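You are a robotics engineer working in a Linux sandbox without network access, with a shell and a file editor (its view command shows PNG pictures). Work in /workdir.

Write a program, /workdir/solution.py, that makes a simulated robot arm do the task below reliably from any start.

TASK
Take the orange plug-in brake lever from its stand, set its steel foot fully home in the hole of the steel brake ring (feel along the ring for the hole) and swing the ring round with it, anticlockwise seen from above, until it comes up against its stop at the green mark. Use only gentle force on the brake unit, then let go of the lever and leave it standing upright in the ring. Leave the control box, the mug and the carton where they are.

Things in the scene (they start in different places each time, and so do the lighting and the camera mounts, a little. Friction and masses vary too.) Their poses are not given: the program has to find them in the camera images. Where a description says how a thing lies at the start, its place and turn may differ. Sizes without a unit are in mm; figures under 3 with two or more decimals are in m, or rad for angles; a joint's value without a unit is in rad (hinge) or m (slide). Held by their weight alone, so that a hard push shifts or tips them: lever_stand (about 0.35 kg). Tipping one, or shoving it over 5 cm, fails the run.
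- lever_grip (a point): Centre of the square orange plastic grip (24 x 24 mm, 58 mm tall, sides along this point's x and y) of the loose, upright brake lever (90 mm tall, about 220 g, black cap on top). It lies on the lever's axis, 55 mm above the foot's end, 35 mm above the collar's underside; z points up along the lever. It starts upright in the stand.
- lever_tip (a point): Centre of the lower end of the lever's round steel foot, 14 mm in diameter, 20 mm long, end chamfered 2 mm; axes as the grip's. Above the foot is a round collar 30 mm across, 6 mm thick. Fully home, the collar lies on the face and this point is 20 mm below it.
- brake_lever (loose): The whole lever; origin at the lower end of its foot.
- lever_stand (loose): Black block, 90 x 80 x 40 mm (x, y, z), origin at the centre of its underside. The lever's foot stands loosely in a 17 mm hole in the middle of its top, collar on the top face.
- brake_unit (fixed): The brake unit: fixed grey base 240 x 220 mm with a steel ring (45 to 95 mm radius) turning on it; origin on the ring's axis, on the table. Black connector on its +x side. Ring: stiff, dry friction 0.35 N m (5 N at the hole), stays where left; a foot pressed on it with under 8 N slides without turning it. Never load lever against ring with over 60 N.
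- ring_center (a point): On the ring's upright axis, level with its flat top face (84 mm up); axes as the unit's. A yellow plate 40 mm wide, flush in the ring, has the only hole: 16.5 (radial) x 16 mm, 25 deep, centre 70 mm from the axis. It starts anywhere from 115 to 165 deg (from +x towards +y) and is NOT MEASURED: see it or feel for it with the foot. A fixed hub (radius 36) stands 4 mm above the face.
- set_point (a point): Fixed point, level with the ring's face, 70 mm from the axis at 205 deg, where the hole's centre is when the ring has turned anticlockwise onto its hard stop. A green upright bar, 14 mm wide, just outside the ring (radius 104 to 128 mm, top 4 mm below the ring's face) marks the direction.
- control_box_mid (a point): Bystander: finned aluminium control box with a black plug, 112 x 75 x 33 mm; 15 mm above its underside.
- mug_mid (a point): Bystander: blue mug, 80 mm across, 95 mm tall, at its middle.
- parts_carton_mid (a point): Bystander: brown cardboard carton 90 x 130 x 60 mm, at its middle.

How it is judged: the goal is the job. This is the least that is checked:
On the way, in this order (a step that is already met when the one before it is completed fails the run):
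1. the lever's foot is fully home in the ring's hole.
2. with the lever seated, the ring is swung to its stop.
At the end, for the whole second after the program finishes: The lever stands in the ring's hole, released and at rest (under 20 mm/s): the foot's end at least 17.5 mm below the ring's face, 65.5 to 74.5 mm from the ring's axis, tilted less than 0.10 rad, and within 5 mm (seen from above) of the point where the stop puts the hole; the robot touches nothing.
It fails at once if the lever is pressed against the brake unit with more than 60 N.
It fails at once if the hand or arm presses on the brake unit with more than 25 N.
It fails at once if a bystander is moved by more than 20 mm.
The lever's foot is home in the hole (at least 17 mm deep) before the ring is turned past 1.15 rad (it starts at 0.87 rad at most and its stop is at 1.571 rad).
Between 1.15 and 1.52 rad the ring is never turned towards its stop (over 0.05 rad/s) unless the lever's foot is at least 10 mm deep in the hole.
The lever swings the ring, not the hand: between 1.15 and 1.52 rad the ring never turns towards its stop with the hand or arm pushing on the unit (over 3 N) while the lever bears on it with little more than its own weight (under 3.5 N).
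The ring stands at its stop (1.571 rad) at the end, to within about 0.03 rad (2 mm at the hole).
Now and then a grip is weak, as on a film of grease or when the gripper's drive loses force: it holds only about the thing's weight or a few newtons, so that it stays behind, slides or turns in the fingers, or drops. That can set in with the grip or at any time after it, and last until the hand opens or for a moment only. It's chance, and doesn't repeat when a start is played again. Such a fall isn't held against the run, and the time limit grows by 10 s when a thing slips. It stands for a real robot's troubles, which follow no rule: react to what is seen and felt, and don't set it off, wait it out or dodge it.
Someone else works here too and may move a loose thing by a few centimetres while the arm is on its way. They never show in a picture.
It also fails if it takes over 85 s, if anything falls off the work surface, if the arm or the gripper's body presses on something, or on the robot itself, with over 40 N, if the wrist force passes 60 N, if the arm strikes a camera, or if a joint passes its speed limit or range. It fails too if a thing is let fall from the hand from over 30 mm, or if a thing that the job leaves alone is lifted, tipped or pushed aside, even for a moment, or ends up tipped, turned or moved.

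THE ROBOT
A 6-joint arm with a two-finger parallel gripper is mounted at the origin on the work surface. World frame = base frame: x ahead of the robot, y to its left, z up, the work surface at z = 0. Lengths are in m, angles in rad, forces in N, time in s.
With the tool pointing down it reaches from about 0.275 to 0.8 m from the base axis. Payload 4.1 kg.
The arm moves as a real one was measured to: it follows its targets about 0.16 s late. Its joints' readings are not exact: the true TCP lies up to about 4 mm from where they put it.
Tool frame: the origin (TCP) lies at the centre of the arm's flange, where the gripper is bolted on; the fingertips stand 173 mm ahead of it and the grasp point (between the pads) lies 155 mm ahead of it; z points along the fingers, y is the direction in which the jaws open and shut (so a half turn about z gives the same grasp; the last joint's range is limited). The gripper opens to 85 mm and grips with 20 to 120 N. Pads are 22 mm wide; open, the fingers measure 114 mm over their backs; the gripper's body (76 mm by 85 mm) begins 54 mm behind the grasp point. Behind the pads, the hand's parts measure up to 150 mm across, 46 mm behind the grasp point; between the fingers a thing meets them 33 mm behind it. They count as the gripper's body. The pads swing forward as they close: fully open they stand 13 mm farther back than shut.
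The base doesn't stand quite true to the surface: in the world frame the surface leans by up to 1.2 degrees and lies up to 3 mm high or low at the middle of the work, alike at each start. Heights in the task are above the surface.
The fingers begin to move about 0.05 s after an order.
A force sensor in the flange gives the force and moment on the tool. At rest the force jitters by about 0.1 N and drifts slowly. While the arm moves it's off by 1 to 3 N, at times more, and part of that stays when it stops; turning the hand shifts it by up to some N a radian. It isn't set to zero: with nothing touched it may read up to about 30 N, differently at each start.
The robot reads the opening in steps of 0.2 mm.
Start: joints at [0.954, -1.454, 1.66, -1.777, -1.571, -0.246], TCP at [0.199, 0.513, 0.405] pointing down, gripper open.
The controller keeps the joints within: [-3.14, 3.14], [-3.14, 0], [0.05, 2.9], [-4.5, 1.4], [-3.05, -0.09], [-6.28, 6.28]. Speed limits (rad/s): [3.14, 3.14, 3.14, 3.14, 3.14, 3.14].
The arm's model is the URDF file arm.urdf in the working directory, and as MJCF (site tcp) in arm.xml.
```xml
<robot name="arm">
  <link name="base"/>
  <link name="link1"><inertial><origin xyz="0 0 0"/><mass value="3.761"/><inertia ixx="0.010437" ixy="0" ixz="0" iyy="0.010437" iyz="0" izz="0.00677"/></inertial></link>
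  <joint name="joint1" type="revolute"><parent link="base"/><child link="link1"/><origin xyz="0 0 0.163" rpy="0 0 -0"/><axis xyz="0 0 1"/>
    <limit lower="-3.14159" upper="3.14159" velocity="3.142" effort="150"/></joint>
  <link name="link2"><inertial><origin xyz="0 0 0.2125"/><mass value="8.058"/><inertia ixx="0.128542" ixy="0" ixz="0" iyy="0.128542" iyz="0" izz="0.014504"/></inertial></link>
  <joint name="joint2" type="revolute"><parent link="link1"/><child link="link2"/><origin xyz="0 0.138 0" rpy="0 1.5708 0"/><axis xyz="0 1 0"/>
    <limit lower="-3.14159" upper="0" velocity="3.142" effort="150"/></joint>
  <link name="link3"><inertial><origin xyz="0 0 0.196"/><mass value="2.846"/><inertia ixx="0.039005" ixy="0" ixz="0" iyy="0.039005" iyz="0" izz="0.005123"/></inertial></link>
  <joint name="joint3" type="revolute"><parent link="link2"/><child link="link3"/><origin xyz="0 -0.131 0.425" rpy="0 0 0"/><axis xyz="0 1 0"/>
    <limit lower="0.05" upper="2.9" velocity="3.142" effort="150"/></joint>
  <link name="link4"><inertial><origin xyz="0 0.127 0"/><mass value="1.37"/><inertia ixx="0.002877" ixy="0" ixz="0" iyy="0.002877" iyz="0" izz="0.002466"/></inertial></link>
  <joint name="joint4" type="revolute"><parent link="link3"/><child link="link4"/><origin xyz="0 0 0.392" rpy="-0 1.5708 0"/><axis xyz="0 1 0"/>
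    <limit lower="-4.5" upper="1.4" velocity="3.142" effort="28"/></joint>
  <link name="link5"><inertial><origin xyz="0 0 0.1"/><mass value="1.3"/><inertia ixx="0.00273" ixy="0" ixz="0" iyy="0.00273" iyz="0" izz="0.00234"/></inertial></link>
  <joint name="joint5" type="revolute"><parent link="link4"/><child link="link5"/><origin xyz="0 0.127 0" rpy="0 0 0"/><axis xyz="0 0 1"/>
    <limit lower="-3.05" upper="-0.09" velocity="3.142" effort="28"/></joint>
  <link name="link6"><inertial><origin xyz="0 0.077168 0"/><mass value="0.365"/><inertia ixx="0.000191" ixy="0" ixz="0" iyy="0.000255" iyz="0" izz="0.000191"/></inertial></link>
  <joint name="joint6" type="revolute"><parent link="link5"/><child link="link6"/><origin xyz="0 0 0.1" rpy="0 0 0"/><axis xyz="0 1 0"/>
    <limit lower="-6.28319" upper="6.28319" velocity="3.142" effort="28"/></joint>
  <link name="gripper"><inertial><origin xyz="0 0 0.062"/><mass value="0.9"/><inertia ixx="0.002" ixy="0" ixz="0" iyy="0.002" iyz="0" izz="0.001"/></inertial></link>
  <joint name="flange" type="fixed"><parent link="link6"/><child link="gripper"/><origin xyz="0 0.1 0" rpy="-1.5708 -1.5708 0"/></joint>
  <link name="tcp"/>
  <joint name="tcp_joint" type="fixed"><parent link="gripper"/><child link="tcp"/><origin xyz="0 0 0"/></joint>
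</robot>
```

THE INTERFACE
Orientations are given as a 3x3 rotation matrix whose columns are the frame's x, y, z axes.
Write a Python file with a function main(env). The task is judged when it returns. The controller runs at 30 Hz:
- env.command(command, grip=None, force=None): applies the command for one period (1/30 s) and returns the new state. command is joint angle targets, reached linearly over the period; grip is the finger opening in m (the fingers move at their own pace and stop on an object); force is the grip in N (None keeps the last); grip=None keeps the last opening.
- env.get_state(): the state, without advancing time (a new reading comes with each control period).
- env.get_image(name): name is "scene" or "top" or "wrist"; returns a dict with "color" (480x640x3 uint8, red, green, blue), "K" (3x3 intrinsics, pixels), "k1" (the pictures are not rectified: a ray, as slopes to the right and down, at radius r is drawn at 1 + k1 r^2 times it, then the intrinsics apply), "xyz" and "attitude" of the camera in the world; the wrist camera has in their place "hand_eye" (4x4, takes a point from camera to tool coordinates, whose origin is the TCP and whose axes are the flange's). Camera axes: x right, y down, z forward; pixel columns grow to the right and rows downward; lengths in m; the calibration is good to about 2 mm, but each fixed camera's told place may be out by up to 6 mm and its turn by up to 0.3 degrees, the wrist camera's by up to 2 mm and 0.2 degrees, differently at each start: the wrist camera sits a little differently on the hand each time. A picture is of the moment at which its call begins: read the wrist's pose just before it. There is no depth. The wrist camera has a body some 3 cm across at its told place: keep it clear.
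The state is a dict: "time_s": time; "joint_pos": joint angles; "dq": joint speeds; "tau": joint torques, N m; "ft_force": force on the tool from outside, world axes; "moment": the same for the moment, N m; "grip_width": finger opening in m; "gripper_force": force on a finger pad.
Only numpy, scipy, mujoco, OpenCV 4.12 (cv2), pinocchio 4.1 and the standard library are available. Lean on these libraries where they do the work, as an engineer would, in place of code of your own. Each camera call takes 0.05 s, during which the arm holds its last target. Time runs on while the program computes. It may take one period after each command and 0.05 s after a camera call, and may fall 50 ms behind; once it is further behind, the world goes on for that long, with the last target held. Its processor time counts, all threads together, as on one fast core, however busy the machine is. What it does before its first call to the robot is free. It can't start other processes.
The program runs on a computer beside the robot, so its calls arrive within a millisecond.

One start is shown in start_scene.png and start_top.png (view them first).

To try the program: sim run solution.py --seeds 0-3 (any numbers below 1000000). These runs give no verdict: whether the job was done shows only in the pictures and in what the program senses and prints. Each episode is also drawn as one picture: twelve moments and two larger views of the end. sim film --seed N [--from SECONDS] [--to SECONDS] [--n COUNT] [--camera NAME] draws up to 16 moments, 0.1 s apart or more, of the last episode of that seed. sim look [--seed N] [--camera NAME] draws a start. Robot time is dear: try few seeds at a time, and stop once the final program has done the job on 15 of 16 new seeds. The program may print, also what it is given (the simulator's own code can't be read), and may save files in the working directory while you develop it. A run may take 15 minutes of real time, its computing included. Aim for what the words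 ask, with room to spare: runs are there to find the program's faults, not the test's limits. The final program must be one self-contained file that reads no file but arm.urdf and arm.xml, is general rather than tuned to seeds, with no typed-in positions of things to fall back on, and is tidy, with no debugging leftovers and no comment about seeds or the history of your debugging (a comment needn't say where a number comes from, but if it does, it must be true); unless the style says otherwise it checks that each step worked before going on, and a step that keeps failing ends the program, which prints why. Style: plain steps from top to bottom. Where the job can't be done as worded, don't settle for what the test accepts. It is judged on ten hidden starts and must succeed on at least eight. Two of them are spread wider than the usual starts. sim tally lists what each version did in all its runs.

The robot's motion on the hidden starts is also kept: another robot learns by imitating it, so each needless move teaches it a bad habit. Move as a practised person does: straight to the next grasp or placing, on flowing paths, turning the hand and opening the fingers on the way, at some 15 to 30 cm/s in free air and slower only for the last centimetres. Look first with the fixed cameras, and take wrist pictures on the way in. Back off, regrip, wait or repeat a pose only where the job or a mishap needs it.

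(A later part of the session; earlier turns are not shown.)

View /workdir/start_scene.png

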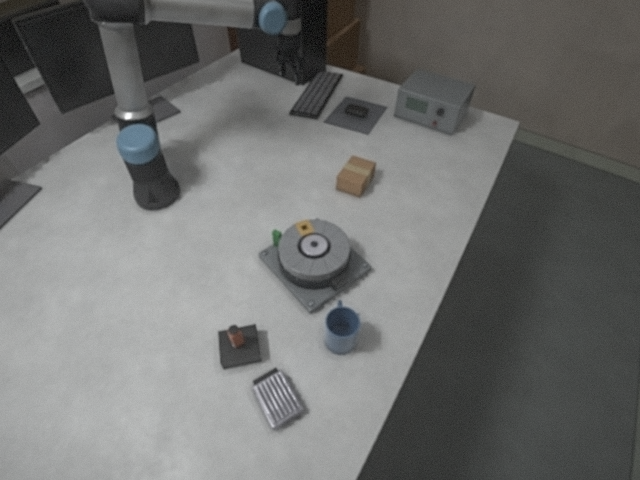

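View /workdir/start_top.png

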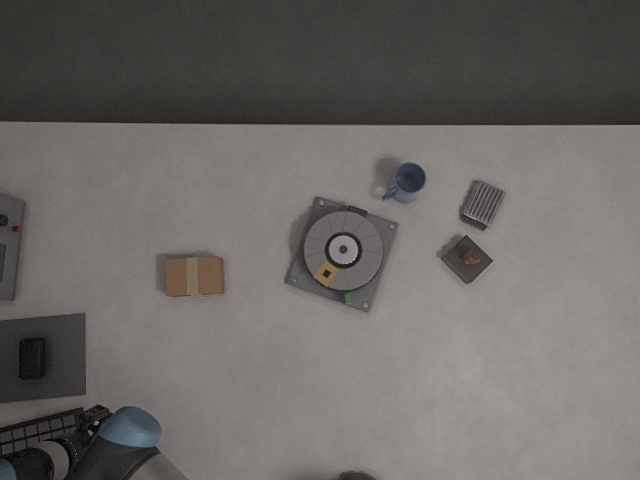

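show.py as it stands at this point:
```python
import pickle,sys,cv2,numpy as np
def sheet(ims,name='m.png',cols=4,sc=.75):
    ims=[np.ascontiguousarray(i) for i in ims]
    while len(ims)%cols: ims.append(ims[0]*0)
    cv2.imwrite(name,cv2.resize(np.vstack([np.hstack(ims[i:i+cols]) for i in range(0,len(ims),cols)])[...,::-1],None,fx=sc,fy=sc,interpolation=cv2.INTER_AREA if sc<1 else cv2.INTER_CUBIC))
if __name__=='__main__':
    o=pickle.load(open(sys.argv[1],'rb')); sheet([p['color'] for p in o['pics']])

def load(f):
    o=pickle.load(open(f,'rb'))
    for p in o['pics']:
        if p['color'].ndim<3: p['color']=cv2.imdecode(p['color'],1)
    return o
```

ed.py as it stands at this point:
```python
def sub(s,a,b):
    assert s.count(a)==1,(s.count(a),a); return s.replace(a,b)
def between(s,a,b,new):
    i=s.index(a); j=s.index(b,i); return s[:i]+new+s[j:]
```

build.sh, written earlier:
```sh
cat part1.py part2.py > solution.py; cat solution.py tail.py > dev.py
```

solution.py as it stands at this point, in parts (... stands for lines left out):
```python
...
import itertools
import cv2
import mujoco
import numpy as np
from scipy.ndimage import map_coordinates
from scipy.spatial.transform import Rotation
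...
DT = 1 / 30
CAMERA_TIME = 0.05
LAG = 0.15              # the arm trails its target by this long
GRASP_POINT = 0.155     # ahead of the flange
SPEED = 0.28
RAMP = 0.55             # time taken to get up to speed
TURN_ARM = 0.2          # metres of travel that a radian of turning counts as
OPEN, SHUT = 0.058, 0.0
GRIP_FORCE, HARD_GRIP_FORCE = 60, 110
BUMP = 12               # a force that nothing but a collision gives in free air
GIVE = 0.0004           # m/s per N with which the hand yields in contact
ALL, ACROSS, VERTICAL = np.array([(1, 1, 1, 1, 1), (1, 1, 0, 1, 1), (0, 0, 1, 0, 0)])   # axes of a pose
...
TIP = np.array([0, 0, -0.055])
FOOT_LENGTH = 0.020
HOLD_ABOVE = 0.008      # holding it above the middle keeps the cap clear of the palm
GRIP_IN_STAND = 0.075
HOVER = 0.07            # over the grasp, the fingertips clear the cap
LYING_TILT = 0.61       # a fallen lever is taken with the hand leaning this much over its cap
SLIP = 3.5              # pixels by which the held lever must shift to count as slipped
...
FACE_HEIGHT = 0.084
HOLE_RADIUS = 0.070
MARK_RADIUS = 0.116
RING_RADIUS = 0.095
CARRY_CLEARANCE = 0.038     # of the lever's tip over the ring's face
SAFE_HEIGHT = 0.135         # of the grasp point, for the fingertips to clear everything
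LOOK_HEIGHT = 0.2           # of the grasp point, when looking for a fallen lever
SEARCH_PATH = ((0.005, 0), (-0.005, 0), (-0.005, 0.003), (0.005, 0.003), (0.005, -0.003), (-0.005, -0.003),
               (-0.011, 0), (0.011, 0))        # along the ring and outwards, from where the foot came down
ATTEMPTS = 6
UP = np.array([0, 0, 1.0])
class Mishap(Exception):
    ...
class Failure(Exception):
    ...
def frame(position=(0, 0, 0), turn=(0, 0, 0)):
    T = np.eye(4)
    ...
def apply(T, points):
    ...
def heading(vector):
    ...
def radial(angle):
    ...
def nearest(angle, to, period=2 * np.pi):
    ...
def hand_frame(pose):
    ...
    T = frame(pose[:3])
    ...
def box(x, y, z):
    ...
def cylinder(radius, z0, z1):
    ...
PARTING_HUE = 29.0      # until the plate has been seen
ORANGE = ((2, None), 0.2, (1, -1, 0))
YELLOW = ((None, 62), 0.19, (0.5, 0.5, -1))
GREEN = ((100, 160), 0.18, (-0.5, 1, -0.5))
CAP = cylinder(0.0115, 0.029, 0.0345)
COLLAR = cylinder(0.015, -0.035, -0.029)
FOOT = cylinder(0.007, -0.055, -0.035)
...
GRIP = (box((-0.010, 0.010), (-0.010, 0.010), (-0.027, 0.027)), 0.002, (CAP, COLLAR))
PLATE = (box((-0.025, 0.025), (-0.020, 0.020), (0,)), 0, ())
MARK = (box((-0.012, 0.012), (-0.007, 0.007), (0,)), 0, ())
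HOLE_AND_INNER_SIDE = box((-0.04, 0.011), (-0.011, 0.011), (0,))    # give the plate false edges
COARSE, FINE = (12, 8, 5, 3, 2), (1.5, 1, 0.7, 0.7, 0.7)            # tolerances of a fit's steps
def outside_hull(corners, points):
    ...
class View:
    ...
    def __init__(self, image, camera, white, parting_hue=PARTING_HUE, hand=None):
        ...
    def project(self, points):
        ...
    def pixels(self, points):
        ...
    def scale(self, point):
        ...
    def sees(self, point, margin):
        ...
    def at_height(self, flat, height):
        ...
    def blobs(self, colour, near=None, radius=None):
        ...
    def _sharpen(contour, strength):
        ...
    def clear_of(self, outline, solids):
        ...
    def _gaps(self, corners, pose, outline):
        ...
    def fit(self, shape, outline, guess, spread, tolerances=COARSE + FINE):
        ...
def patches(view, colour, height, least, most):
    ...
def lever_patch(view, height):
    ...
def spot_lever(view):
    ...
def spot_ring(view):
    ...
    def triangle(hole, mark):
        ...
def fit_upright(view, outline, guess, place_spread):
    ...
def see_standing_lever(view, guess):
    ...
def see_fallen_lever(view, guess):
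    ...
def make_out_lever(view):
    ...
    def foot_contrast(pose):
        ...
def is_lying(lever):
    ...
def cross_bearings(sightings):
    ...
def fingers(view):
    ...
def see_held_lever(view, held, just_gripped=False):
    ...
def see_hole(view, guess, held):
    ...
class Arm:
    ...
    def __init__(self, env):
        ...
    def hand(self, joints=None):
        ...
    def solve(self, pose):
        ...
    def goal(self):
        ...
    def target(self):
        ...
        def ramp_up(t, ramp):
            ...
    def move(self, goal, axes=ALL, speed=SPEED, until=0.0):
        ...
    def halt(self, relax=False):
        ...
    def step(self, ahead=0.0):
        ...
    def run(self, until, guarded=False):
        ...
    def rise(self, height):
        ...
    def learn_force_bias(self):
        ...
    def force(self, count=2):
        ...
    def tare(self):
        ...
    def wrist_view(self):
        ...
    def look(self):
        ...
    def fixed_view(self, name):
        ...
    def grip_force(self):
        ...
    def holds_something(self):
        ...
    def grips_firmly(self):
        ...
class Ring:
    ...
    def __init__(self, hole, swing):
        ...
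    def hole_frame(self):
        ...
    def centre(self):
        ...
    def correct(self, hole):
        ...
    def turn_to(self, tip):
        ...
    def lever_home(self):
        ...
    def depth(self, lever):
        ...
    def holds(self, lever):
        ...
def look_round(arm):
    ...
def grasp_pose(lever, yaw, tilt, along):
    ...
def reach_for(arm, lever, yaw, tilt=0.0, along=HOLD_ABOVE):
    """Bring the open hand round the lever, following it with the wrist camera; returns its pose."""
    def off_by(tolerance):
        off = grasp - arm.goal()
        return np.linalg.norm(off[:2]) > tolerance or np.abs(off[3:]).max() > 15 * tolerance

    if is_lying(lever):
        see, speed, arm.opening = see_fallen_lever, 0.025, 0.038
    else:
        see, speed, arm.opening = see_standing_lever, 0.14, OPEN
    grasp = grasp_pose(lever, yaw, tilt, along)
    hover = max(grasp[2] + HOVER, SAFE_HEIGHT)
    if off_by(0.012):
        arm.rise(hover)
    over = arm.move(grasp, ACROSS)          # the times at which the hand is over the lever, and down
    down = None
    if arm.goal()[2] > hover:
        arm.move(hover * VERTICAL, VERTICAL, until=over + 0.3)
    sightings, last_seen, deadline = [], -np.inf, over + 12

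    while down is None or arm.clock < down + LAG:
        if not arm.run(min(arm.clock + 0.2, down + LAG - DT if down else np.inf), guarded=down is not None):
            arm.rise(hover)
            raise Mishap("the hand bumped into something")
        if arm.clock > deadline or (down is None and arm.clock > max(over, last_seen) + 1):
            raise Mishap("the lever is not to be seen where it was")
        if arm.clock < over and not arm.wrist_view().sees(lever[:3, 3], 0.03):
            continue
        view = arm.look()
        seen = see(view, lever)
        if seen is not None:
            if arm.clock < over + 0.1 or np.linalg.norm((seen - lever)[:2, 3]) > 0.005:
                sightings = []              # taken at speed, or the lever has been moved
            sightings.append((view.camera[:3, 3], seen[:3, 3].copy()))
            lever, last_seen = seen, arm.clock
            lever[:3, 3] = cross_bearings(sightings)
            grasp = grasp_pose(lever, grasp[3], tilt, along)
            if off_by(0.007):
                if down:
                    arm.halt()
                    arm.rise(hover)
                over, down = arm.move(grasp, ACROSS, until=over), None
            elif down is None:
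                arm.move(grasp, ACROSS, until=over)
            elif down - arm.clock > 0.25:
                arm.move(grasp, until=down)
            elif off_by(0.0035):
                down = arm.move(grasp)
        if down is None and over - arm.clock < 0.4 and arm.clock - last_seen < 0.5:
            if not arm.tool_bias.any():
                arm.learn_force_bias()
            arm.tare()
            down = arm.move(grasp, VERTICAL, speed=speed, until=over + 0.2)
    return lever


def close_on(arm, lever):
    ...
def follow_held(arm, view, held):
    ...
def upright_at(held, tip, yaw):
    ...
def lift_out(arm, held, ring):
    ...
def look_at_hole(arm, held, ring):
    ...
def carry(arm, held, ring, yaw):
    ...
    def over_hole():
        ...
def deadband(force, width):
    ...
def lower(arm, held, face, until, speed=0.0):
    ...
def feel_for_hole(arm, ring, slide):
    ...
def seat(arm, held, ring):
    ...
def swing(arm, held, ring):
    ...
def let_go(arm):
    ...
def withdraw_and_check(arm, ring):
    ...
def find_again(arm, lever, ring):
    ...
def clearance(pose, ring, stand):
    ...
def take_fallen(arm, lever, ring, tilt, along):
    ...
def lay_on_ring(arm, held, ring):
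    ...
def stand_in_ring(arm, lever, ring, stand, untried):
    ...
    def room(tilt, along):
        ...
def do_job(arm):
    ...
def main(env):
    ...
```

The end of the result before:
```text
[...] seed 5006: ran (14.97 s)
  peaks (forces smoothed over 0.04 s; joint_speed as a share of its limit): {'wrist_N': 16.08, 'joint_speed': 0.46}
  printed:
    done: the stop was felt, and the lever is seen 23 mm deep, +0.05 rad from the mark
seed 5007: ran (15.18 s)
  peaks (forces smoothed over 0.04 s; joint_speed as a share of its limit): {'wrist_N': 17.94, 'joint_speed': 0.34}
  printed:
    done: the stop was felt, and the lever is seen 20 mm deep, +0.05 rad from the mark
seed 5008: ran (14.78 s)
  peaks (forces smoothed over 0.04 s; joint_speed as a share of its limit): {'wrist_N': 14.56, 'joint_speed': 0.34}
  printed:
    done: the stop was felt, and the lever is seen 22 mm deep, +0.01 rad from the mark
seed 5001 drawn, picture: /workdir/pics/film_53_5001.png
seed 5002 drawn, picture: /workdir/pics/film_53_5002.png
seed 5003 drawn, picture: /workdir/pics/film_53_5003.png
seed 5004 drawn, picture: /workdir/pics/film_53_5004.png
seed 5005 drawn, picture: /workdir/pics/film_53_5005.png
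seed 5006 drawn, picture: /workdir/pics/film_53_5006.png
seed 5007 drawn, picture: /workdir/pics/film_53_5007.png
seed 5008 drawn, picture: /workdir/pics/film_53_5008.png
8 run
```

```bash
cd /workdir; sim run solution.py --seeds 5009-5016 | grep -v drawn; python3 -c "
import cv2,glob,numpy as np
from show import sheet
I=[]
for s in range(5001,5017):
    f=sorted(glob.glob('pics/film_*_%d.png'%s))[-1]; im=cv2.imread(f)[675:,:,::-1]; I.append(cv2.putText(np.hstack([im[60:400,180:520],im[80:420,720:1130]]),str(s),(5,25),0,.9,(255,0,0),2))
sheet(I,'m2.png',4,.65)"; sim film --seed 5001 --from 4.8 --to 10.8 --n 16 --camera wrist
```

View /workdir/m2.png

```text
seed 5009: ran (16.03 s)
  peaks (forces smoothed over 0.04 s; joint_speed as a share of its limit): {'wrist_N': 14.18, 'joint_speed': 0.35}
  printed:
    done: the stop was felt, and the lever is seen 20 mm deep, +0.00 rad from the mark
seed 5010: ran (15.78 s)
  peaks (forces smoothed over 0.04 s; joint_speed as a share of its limit): {'wrist_N': 16.97, 'joint_speed': 0.46}
  printed:
    done: the stop was felt, and the lever is seen 23 mm deep, +0.08 rad from the mark
seed 5011: ran (16.27 s)
  peaks (forces smoothed over 0.04 s; joint_speed as a share of its limit): {'wrist_N': 13.08, 'joint_speed': 0.59}
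  printed:
    done: the stop was felt, and the lever is seen 18 mm deep, +0.04 rad from the mark
seed 5012: ran (15.22 s)
  peaks (forces smoothed over 0.04 s; joint_speed as a share of its limit): {'wrist_N': 16.59, 'joint_speed': 0.35}
  printed:
    done: the stop was felt, and the lever is seen 21 mm deep, +0.03 rad from the mark
seed 5013: ran (14.95 s)
  peaks (forces smoothed over 0.04 s; joint_speed as a share of its limit): {'wrist_N': 14.79, 'joint_speed': 0.65}
  printed:
    done: the stop was felt, and the lever is seen 20 mm deep, +0.04 rad from the mark
seed 5014: ran (17.78 s)
  peaks (forces smoothed over 0.04 s; joint_speed as a share of its limit): {'wrist_N': 17.07, 'joint_speed': 0.36}
  printed:
    6.0 s: the grip was weak as the lever was lifted
    done: the stop was felt, and the lever is seen 17 mm deep, +0.03 rad from the mark
seed 5015: ran (15.42 s)
  peaks (forces smoothed over 0.04 s; joint_speed as a share of its limit): {'wrist_N': 15.55, 'joint_speed': 0.36}
  printed:
    done: the stop was felt, and the lever is seen 20 mm deep, +0.03 rad from the mark
seed 5016: ran (14.6 s)
  peaks (forces smoothed over 0.04 s; joint_speed as a share of its limit): {'wrist_N': 15.93, 'joint_speed': 0.34}
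  printed:
    done: the stop was felt, and the lever is seen 20 mm deep, +0.04 rad from the mark
8 run
picture: /workdir/pics/part_0_5001.png
```

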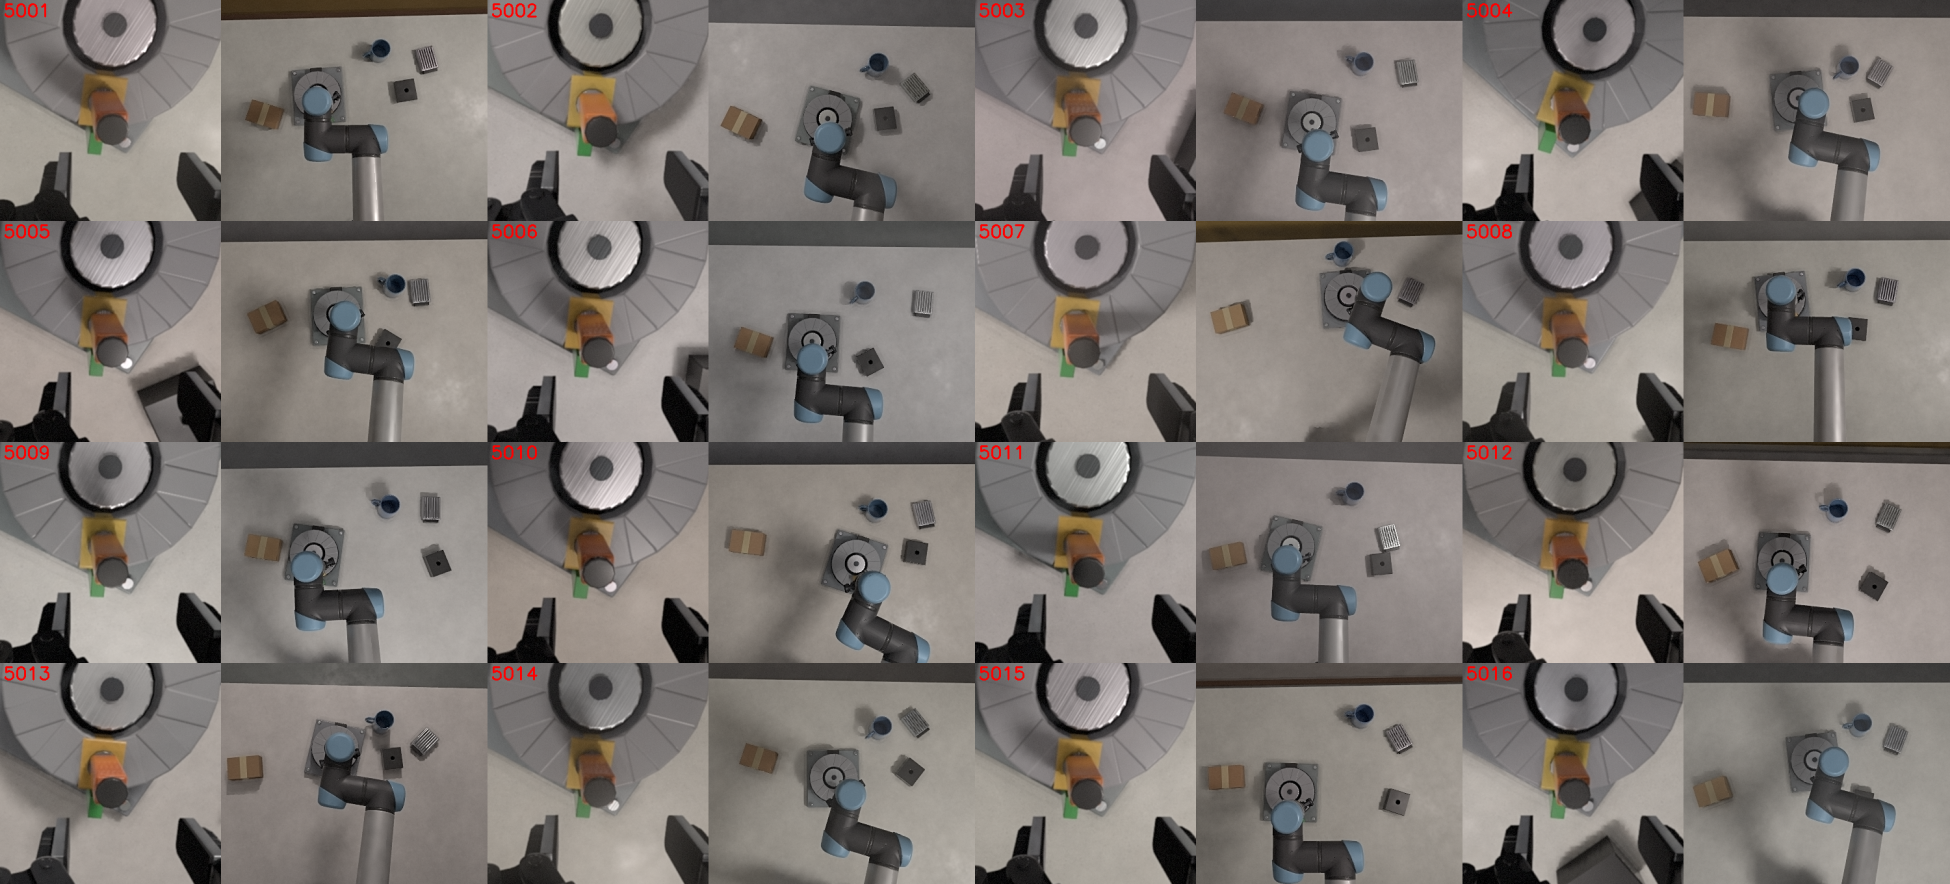

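View /workdir/pics/part_0_5001.png

```bash
cd /workdir; python3 -c "
from show import load
o=load('d/r_22900513.pkl'); print([(round(s['time_s'],2),round(s['gripper_force']),round(s['grip_width']*1000,1)) for q,s in o['log'] if 24.7<s['time_s']<25.3])"; sim film --seed 5004 --from 11.5 --to 19 --n 16 --camera wrist; cp $(ls -t pics/part*5004* | head -1) m.png; sim tally | tail -8
```

View /workdir/m.png

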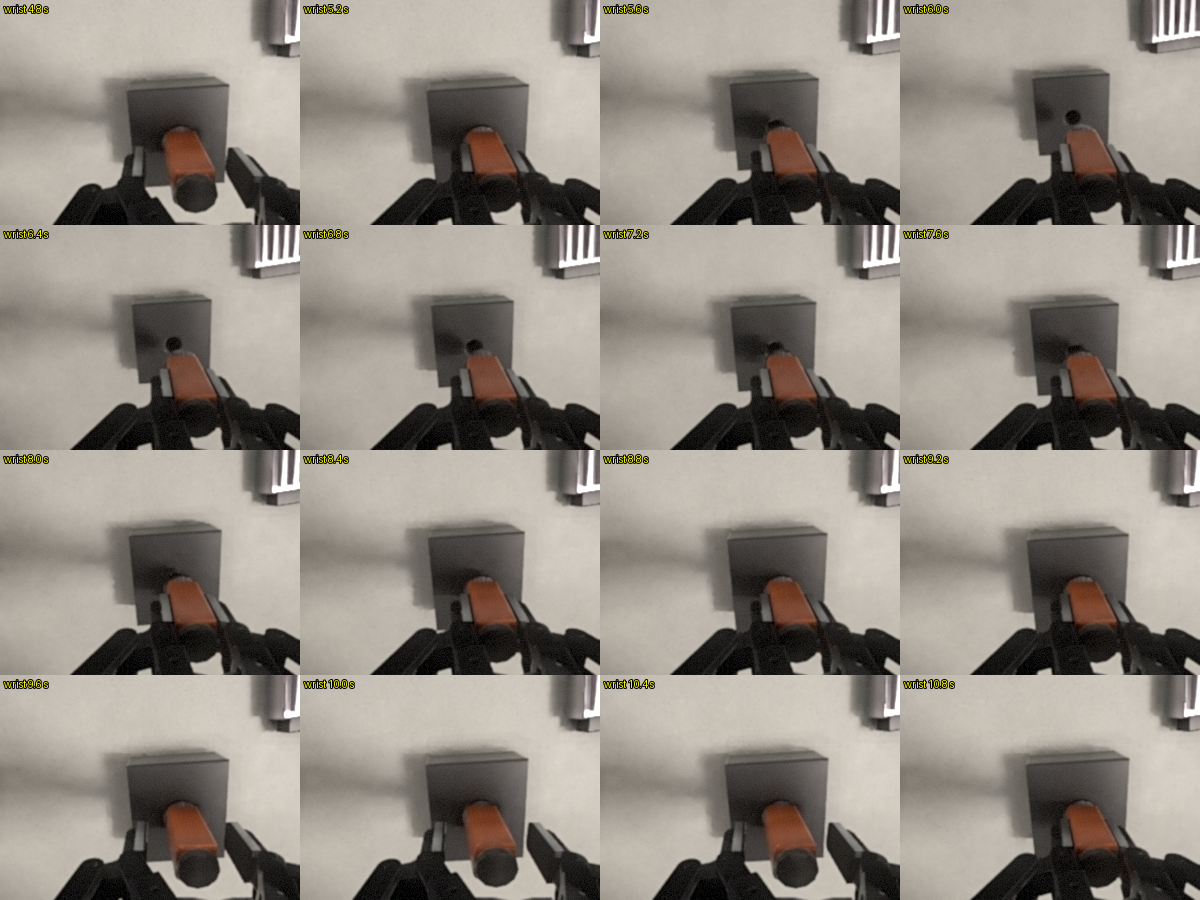

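```text
[(24.72, 0, 37.2), (24.75, 0, 32.3), (24.78, 0, 27.2), (24.82, 60, 23.4), (24.85, 59, 23.4), (24.93, 59, 23.4), (24.97, 59, 23.4), (25.0, 59, 23.4), (25.03, 59, 23.4), (25.07, 59, 23.4), (25.1, 18, 23.8), (25.13, 7, 24.0), (25.17, 6, 24.0), (25.2, 5, 24.0), (25.23, 5, 24.0), (25.27, 0, 25.1)]
picture: /workdir/pics/part_1_5004.png
version 7, dev_drop.py: 3 runs, on seeds 21-23; peak wrist force 62 N, highest fall 98 mm, largest shift of a thing to be left alone 16 mm
version 8, dev_drop.py: 3 runs, on seeds 21-22,24; peak wrist force 17 N, highest fall 90 mm, largest shift of a thing to be left alone 11 mm
version 9, dev_drop.py: 3 runs, on seeds 25-27; peak wrist force 47 N, highest fall 60 mm, largest shift of a thing to be left alone 2 mm
version 10, dev_drop.py: 1 runs, on seeds 24; peak wrist force 18 N, highest fall 90 mm, largest shift of a thing to be left alone 0 mm
version 11, dev_drop.py: 3 runs, on seeds 25-27; peak wrist force 19 N, highest fall 60 mm, largest shift of a thing to be left alone 0 mm
version 12, dev_off.py: 2 runs, on seeds 28-29; peak wrist force 64 N, highest fall 0 mm, largest shift of a thing to be left alone 0 mm
version 13, dev.py: 2 runs, on seeds 134-135; peak wrist force 19 N, highest fall 0 mm, largest shift of a thing to be left alone 0 mm
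version 14, solution.py as it stands: 16 runs, on seeds 5001-5016; peak wrist force 18 N, highest fall 0 mm, largest shift of a thing to be left alone 1 mm
```

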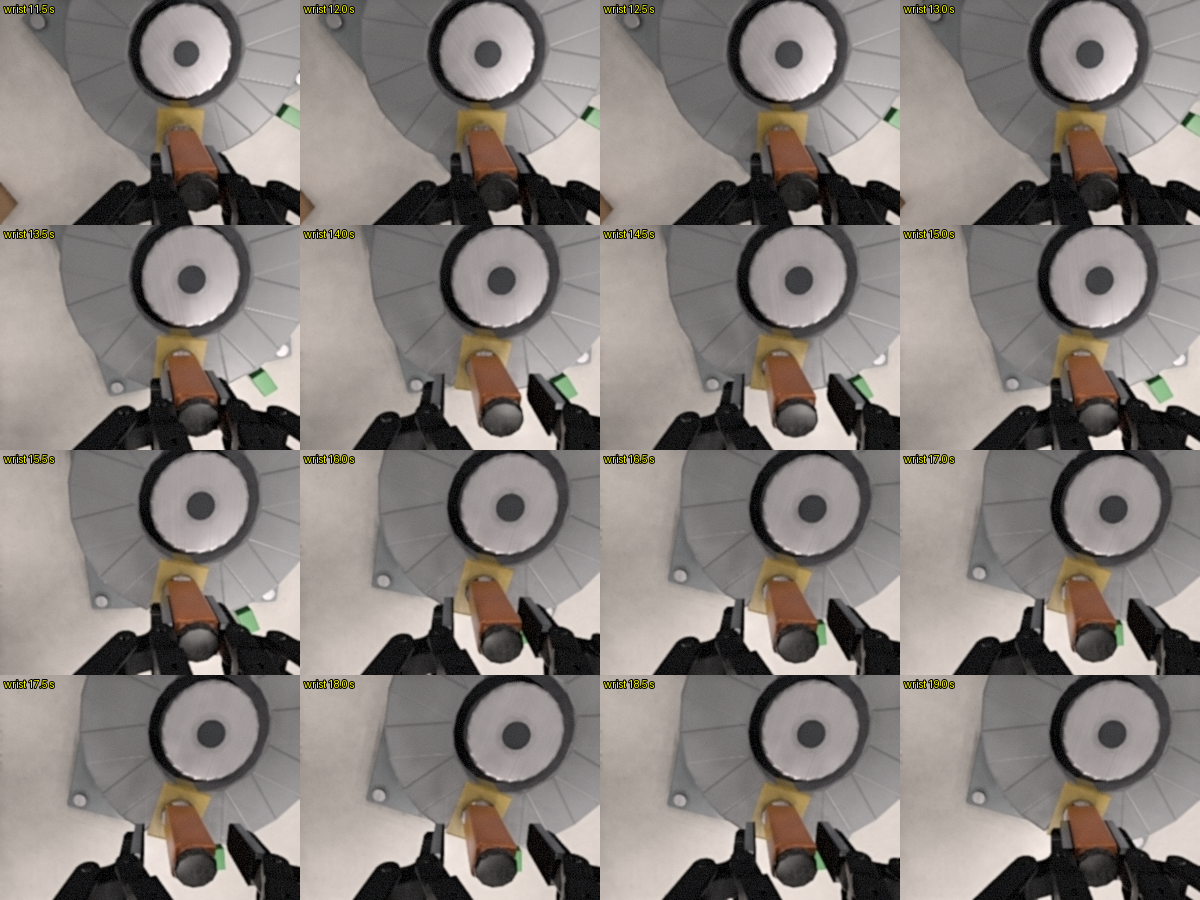

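```bash
cd /workdir; cp $(sim film --seed 5004 --from 2.4 --to 9.9 --n 16 --camera wrist | awk '{print $2}') m.png; cat part1.py part2.py | cmp - solution.py && python3 -m py_compile solution.py; wc -l solution.py; grep -n -i "seed\|debug\|open(" solution.py; sim tally | head -7
```

View /workdir/m.png

```text
1062 solution.py
versions 1-2: 4 runs
version 3, probe2.py: 2 runs, on seeds 2-3; peak wrist force 25 N, highest fall 0 mm, largest shift of a thing to be left alone 0 mm
version 4, dev.py: 4 runs, on seeds 0-3; peak wrist force 15 N, highest fall 0 mm, largest shift of a thing to be left alone 0 mm
version 5, dev.py: 6 runs, on seeds 0,4-8; peak wrist force 17 N, highest fall 0 mm, largest shift of a thing to be left alone 0 mm
version 6, dev.py: 12 runs, on seeds 9-20; peak wrist force 18 N, highest fall 0 mm, largest shift of a thing to be left alone 0 mm
version 7, dev_drop.py: 3 runs, on seeds 21-23; peak wrist force 62 N, highest fall 98 mm, largest shift of a thing to be left alone 16 mm
version 8, dev_drop.py: 3 runs, on seeds 21-22,24; peak wrist force 17 N, highest fall 90 mm, largest shift of a thing to be left alone 11 mm
```

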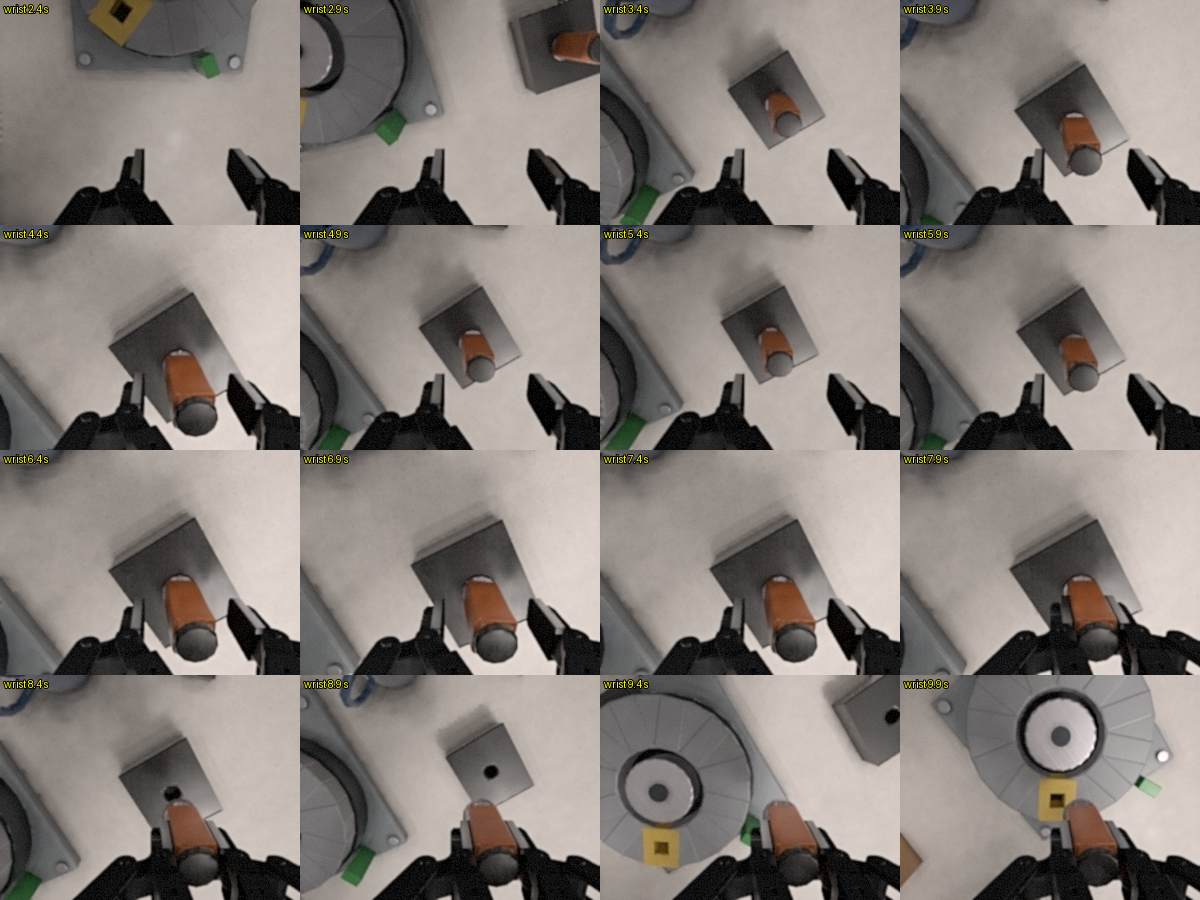

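```bash
cd /workdir; python3 - <<'E'
from ed import *
s=open('part2.py').read()
s=sub(s,"""    def off_by(tolerance):
""",'''    def off_by(tolerance):
        """Whether the hand is bound for the wrong pose. Turn counts for little: the pads square the lever."""
''')
s=sub(s,"> 15 * tolerance","> 40 * tolerance")
open('part2.py','w').write(s)
E
sh build.sh; sim run solution.py --seeds 5004,6001-6008 | grep -v drawn
```

```text
seed 5004: ran (15.62 s)
  peaks (forces smoothed over 0.04 s; joint_speed as a share of its limit): {'wrist_N': 16.05, 'joint_speed': 0.35}
  printed:
    done: the stop was felt, and the lever is seen 21 mm deep, +0.05 rad from the mark
seed 6001: ran (15.78 s)
  peaks (forces smoothed over 0.04 s; joint_speed as a share of its limit): {'wrist_N': 15.26, 'joint_speed': 0.35}
  printed:
    done: the stop was felt, and the lever is seen 23 mm deep, +0.05 rad from the mark
seed 6002: ran (21.52 s)
  peaks (forces smoothed over 0.04 s; joint_speed as a share of its limit): {'wrist_N': 17.3, 'joint_speed': 0.47}
  printed:
    9.3 s: the grip was weak as the lever was lifted
    done: the stop was felt, and the lever is seen 18 mm deep, +0.00 rad from the mark
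seed 6003: ran (15.88 s)
  peaks (forces smoothed over 0.04 s; joint_speed as a share of its limit): {'wrist_N': 15.39, 'joint_speed': 0.35}
  printed:
    done: the stop was felt, and the lever is seen 21 mm deep, +0.04 rad from the mark
seed 6004: ran (17.08 s, 0.05 s of it while the program computed)
  peaks (forces smoothed over 0.04 s; joint_speed as a share of its limit): {'wrist_N': 15.09, 'joint_speed': 0.41}
  printed:
    done: the stop was felt, and the lever is seen 19 mm deep, +0.03 rad from the mark
seed 6005: ran (15.33 s)
  peaks (forces smoothed over 0.04 s; joint_speed as a share of its limit): {'wrist_N': 17.91, 'joint_speed': 0.36}
  printed:
    done: the stop was felt, and the lever is seen 21 mm deep, +0.03 rad from the mark
seed 6006: ran (15.72 s)
  peaks (forces smoothed over 0.04 s; joint_speed as a share of its limit): {'wrist_N': 15.23, 'joint_speed': 0.43}
  printed:
    done: the stop was felt, and the lever is seen 21 mm deep, +0.02 rad from the mark
seed 6007: ran (18.67 s)
  peaks (forces smoothed over 0.04 s; joint_speed as a share of its limit): {'wrist_N': 16.52, 'joint_speed': 0.42}
  printed:
    7.0 s: the lever has shifted in the fingers
    11.2 s: the lever is home, but needs a fresh grip
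    done: the stop was felt, and the lever is seen 21 mm deep, +0.04 rad from the mark
seed 6008: ran (15.75 s)
  peaks (forces smoothed over 0.04 s; joint_speed as a share of its limit): {'wrist_N': 15.36, 'joint_speed': 0.35}
  printed:
    done: the stop was felt, and the lever is seen 22 mm deep, +0.03 rad from the mark
9 run
```

```bash
cd /workdir; sim run solution.py --seeds 6009-6016 | grep -v drawn; python3 -c "
import cv2,glob,os,numpy as np
from show import sheet
I=[]
for s in range(6001,6017):
    f=max(glob.glob('pics/film_*_%d.png'%s),key=os.path.getmtime); im=cv2.imread(f)[675:,:,::-1]; I.append(cv2.putText(np.hstack([im[60:400,180:520],im[80:420,720:1130]]),str(s),(5,25),0,.9,(255,0,0),2))
sheet(I,'m2.png',4,.65)"; cp $(sim film --seed 6004 --from 2.6 --to 8.6 --n 16 --camera wrist | awk '{print $2}') m.png; sim tally | tail -2
```

View /workdir/m2.png

View /workdir/m.png

```text
seed 6009: ran (14.48 s)
  peaks (forces smoothed over 0.04 s; joint_speed as a share of its limit): {'wrist_N': 17.52, 'joint_speed': 0.35}
  printed:
    done: the stop was felt, and the lever is seen 21 mm deep, +0.03 rad from the mark
seed 6010: ran (16.0 s)
  peaks (forces smoothed over 0.04 s; joint_speed as a share of its limit): {'wrist_N': 15.61, 'joint_speed': 0.36}
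  printed:
    done: the stop was felt, and the lever is seen 21 mm deep, +0.01 rad from the mark
seed 6011: ran (14.8 s)
  peaks (forces smoothed over 0.04 s; joint_speed as a share of its limit): {'wrist_N': 13.61, 'joint_speed': 0.37}
  printed:
    done: the stop was felt, and the lever is seen 22 mm deep, +0.02 rad from the mark
seed 6012: ran (14.95 s)
  peaks (forces smoothed over 0.04 s; joint_speed as a share of its limit): {'wrist_N': 14.56, 'joint_speed': 0.35}
  printed:
    done: the stop was felt, and the lever is seen 21 mm deep, +0.04 rad from the mark
seed 6013: ran (14.0 s)
  peaks (forces smoothed over 0.04 s; joint_speed as a share of its limit): {'wrist_N': 13.76, 'joint_speed': 0.34}
  printed:
    done: the stop was felt, and the lever is seen 22 mm deep, +0.02 rad from the mark
seed 6014: ran (14.05 s)
  peaks (forces smoothed over 0.04 s; joint_speed as a share of its limit): {'wrist_N': 13.18, 'joint_speed': 0.43}
  printed:
    done: the stop was felt, and the lever is seen 21 mm deep, +0.01 rad from the mark
seed 6015: ran (16.9 s)
  peaks (forces smoothed over 0.04 s; joint_speed as a share of its limit): {'wrist_N': 13.3, 'joint_speed': 0.34}
  printed:
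    done: the stop was felt, and the lever is seen 22 mm deep, +0.03 rad from the mark
seed 6016: ran (15.4 s)
  peaks (forces smoothed over 0.04 s; joint_speed as a share of its limit): {'wrist_N': 18.49, 'joint_speed': 0.35}
  printed:
    done: the stop was felt, and the lever is seen 20 mm deep, +0.04 rad from the mark
8 run
version 14, solution.py: 16 runs, on seeds 5001-5016; peak wrist force 18 N, highest fall 0 mm, largest shift of a thing to be left alone 1 mm
version 15, solution.py as it stands: 17 runs, on seeds 5004,6001-6016; peak wrist force 18 N, highest fall 0 mm, largest shift of a thing to be left alone 0 mm
```

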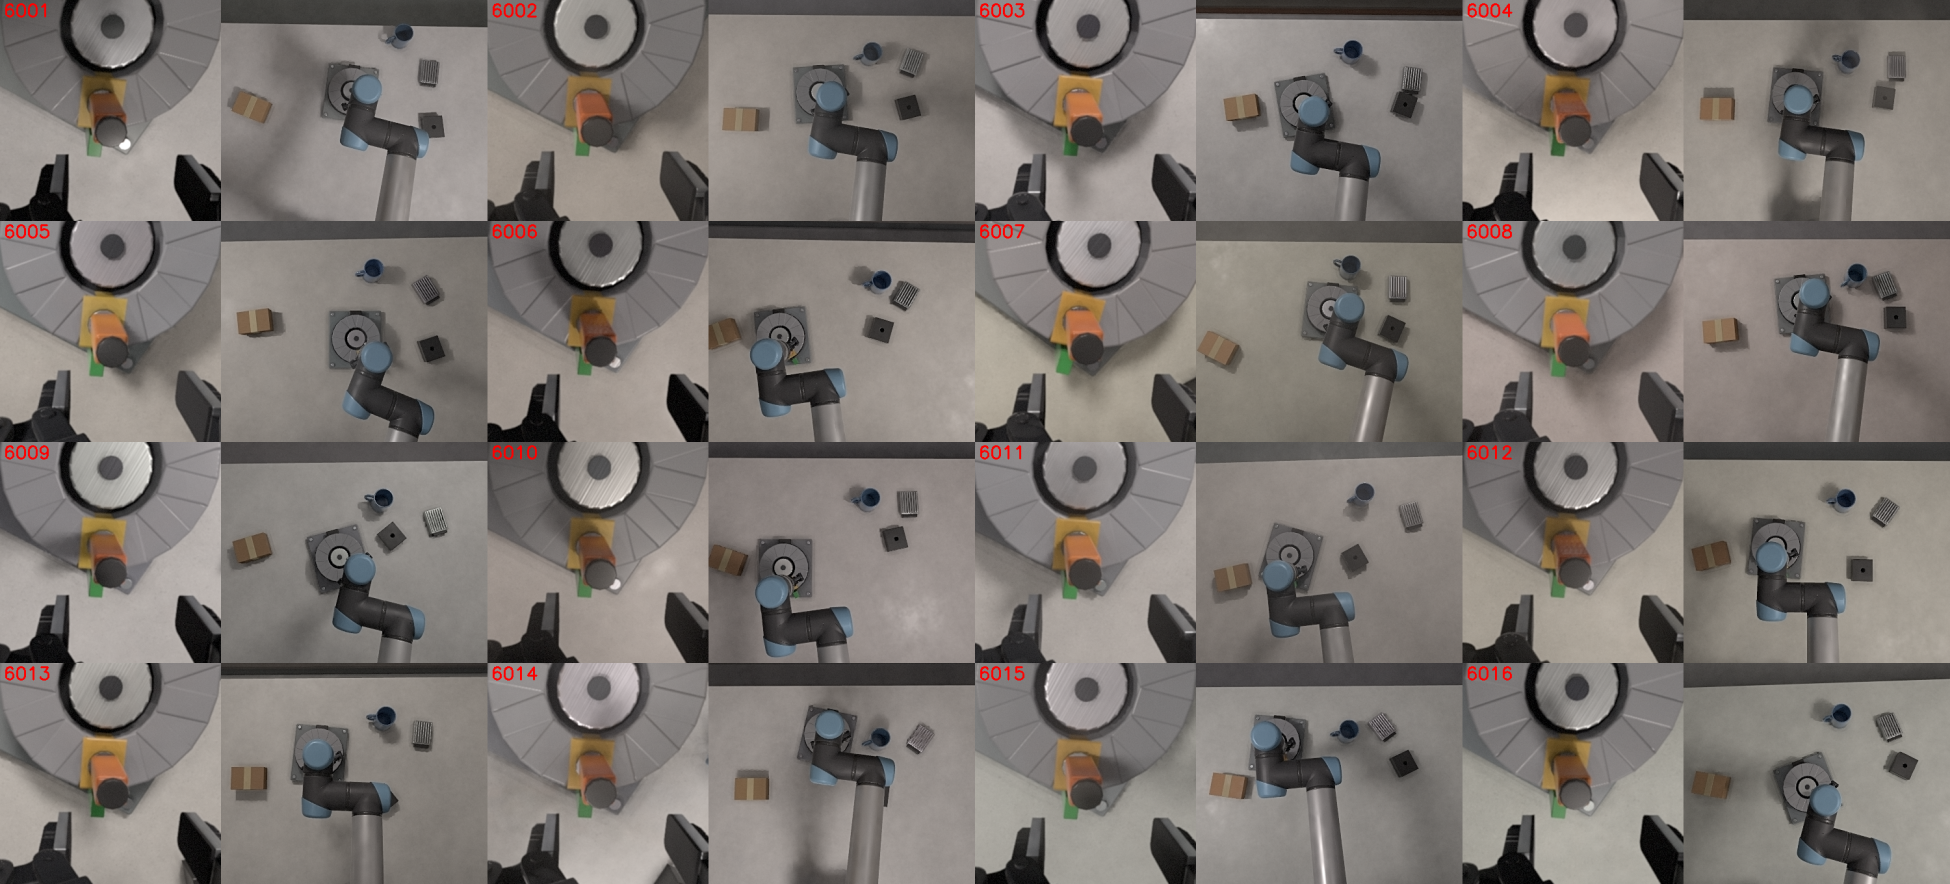

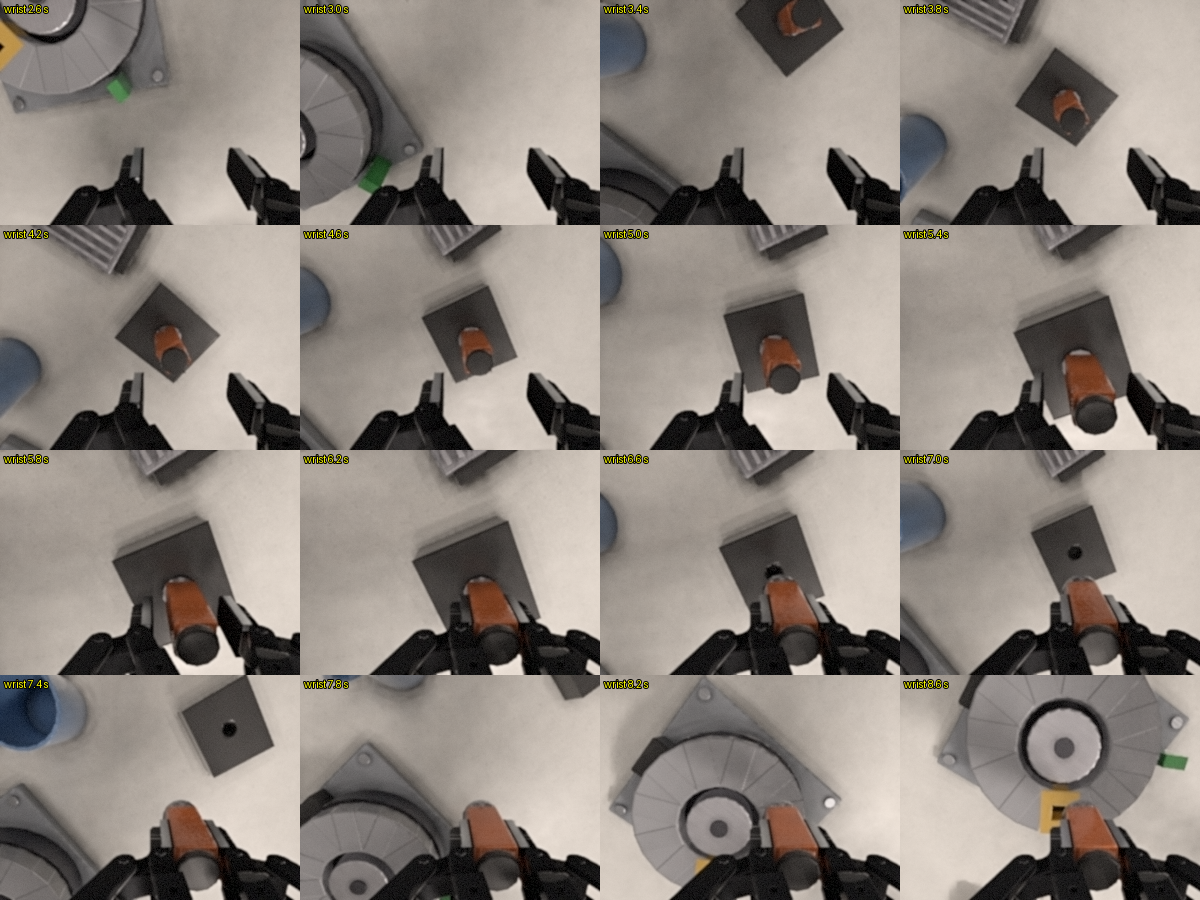

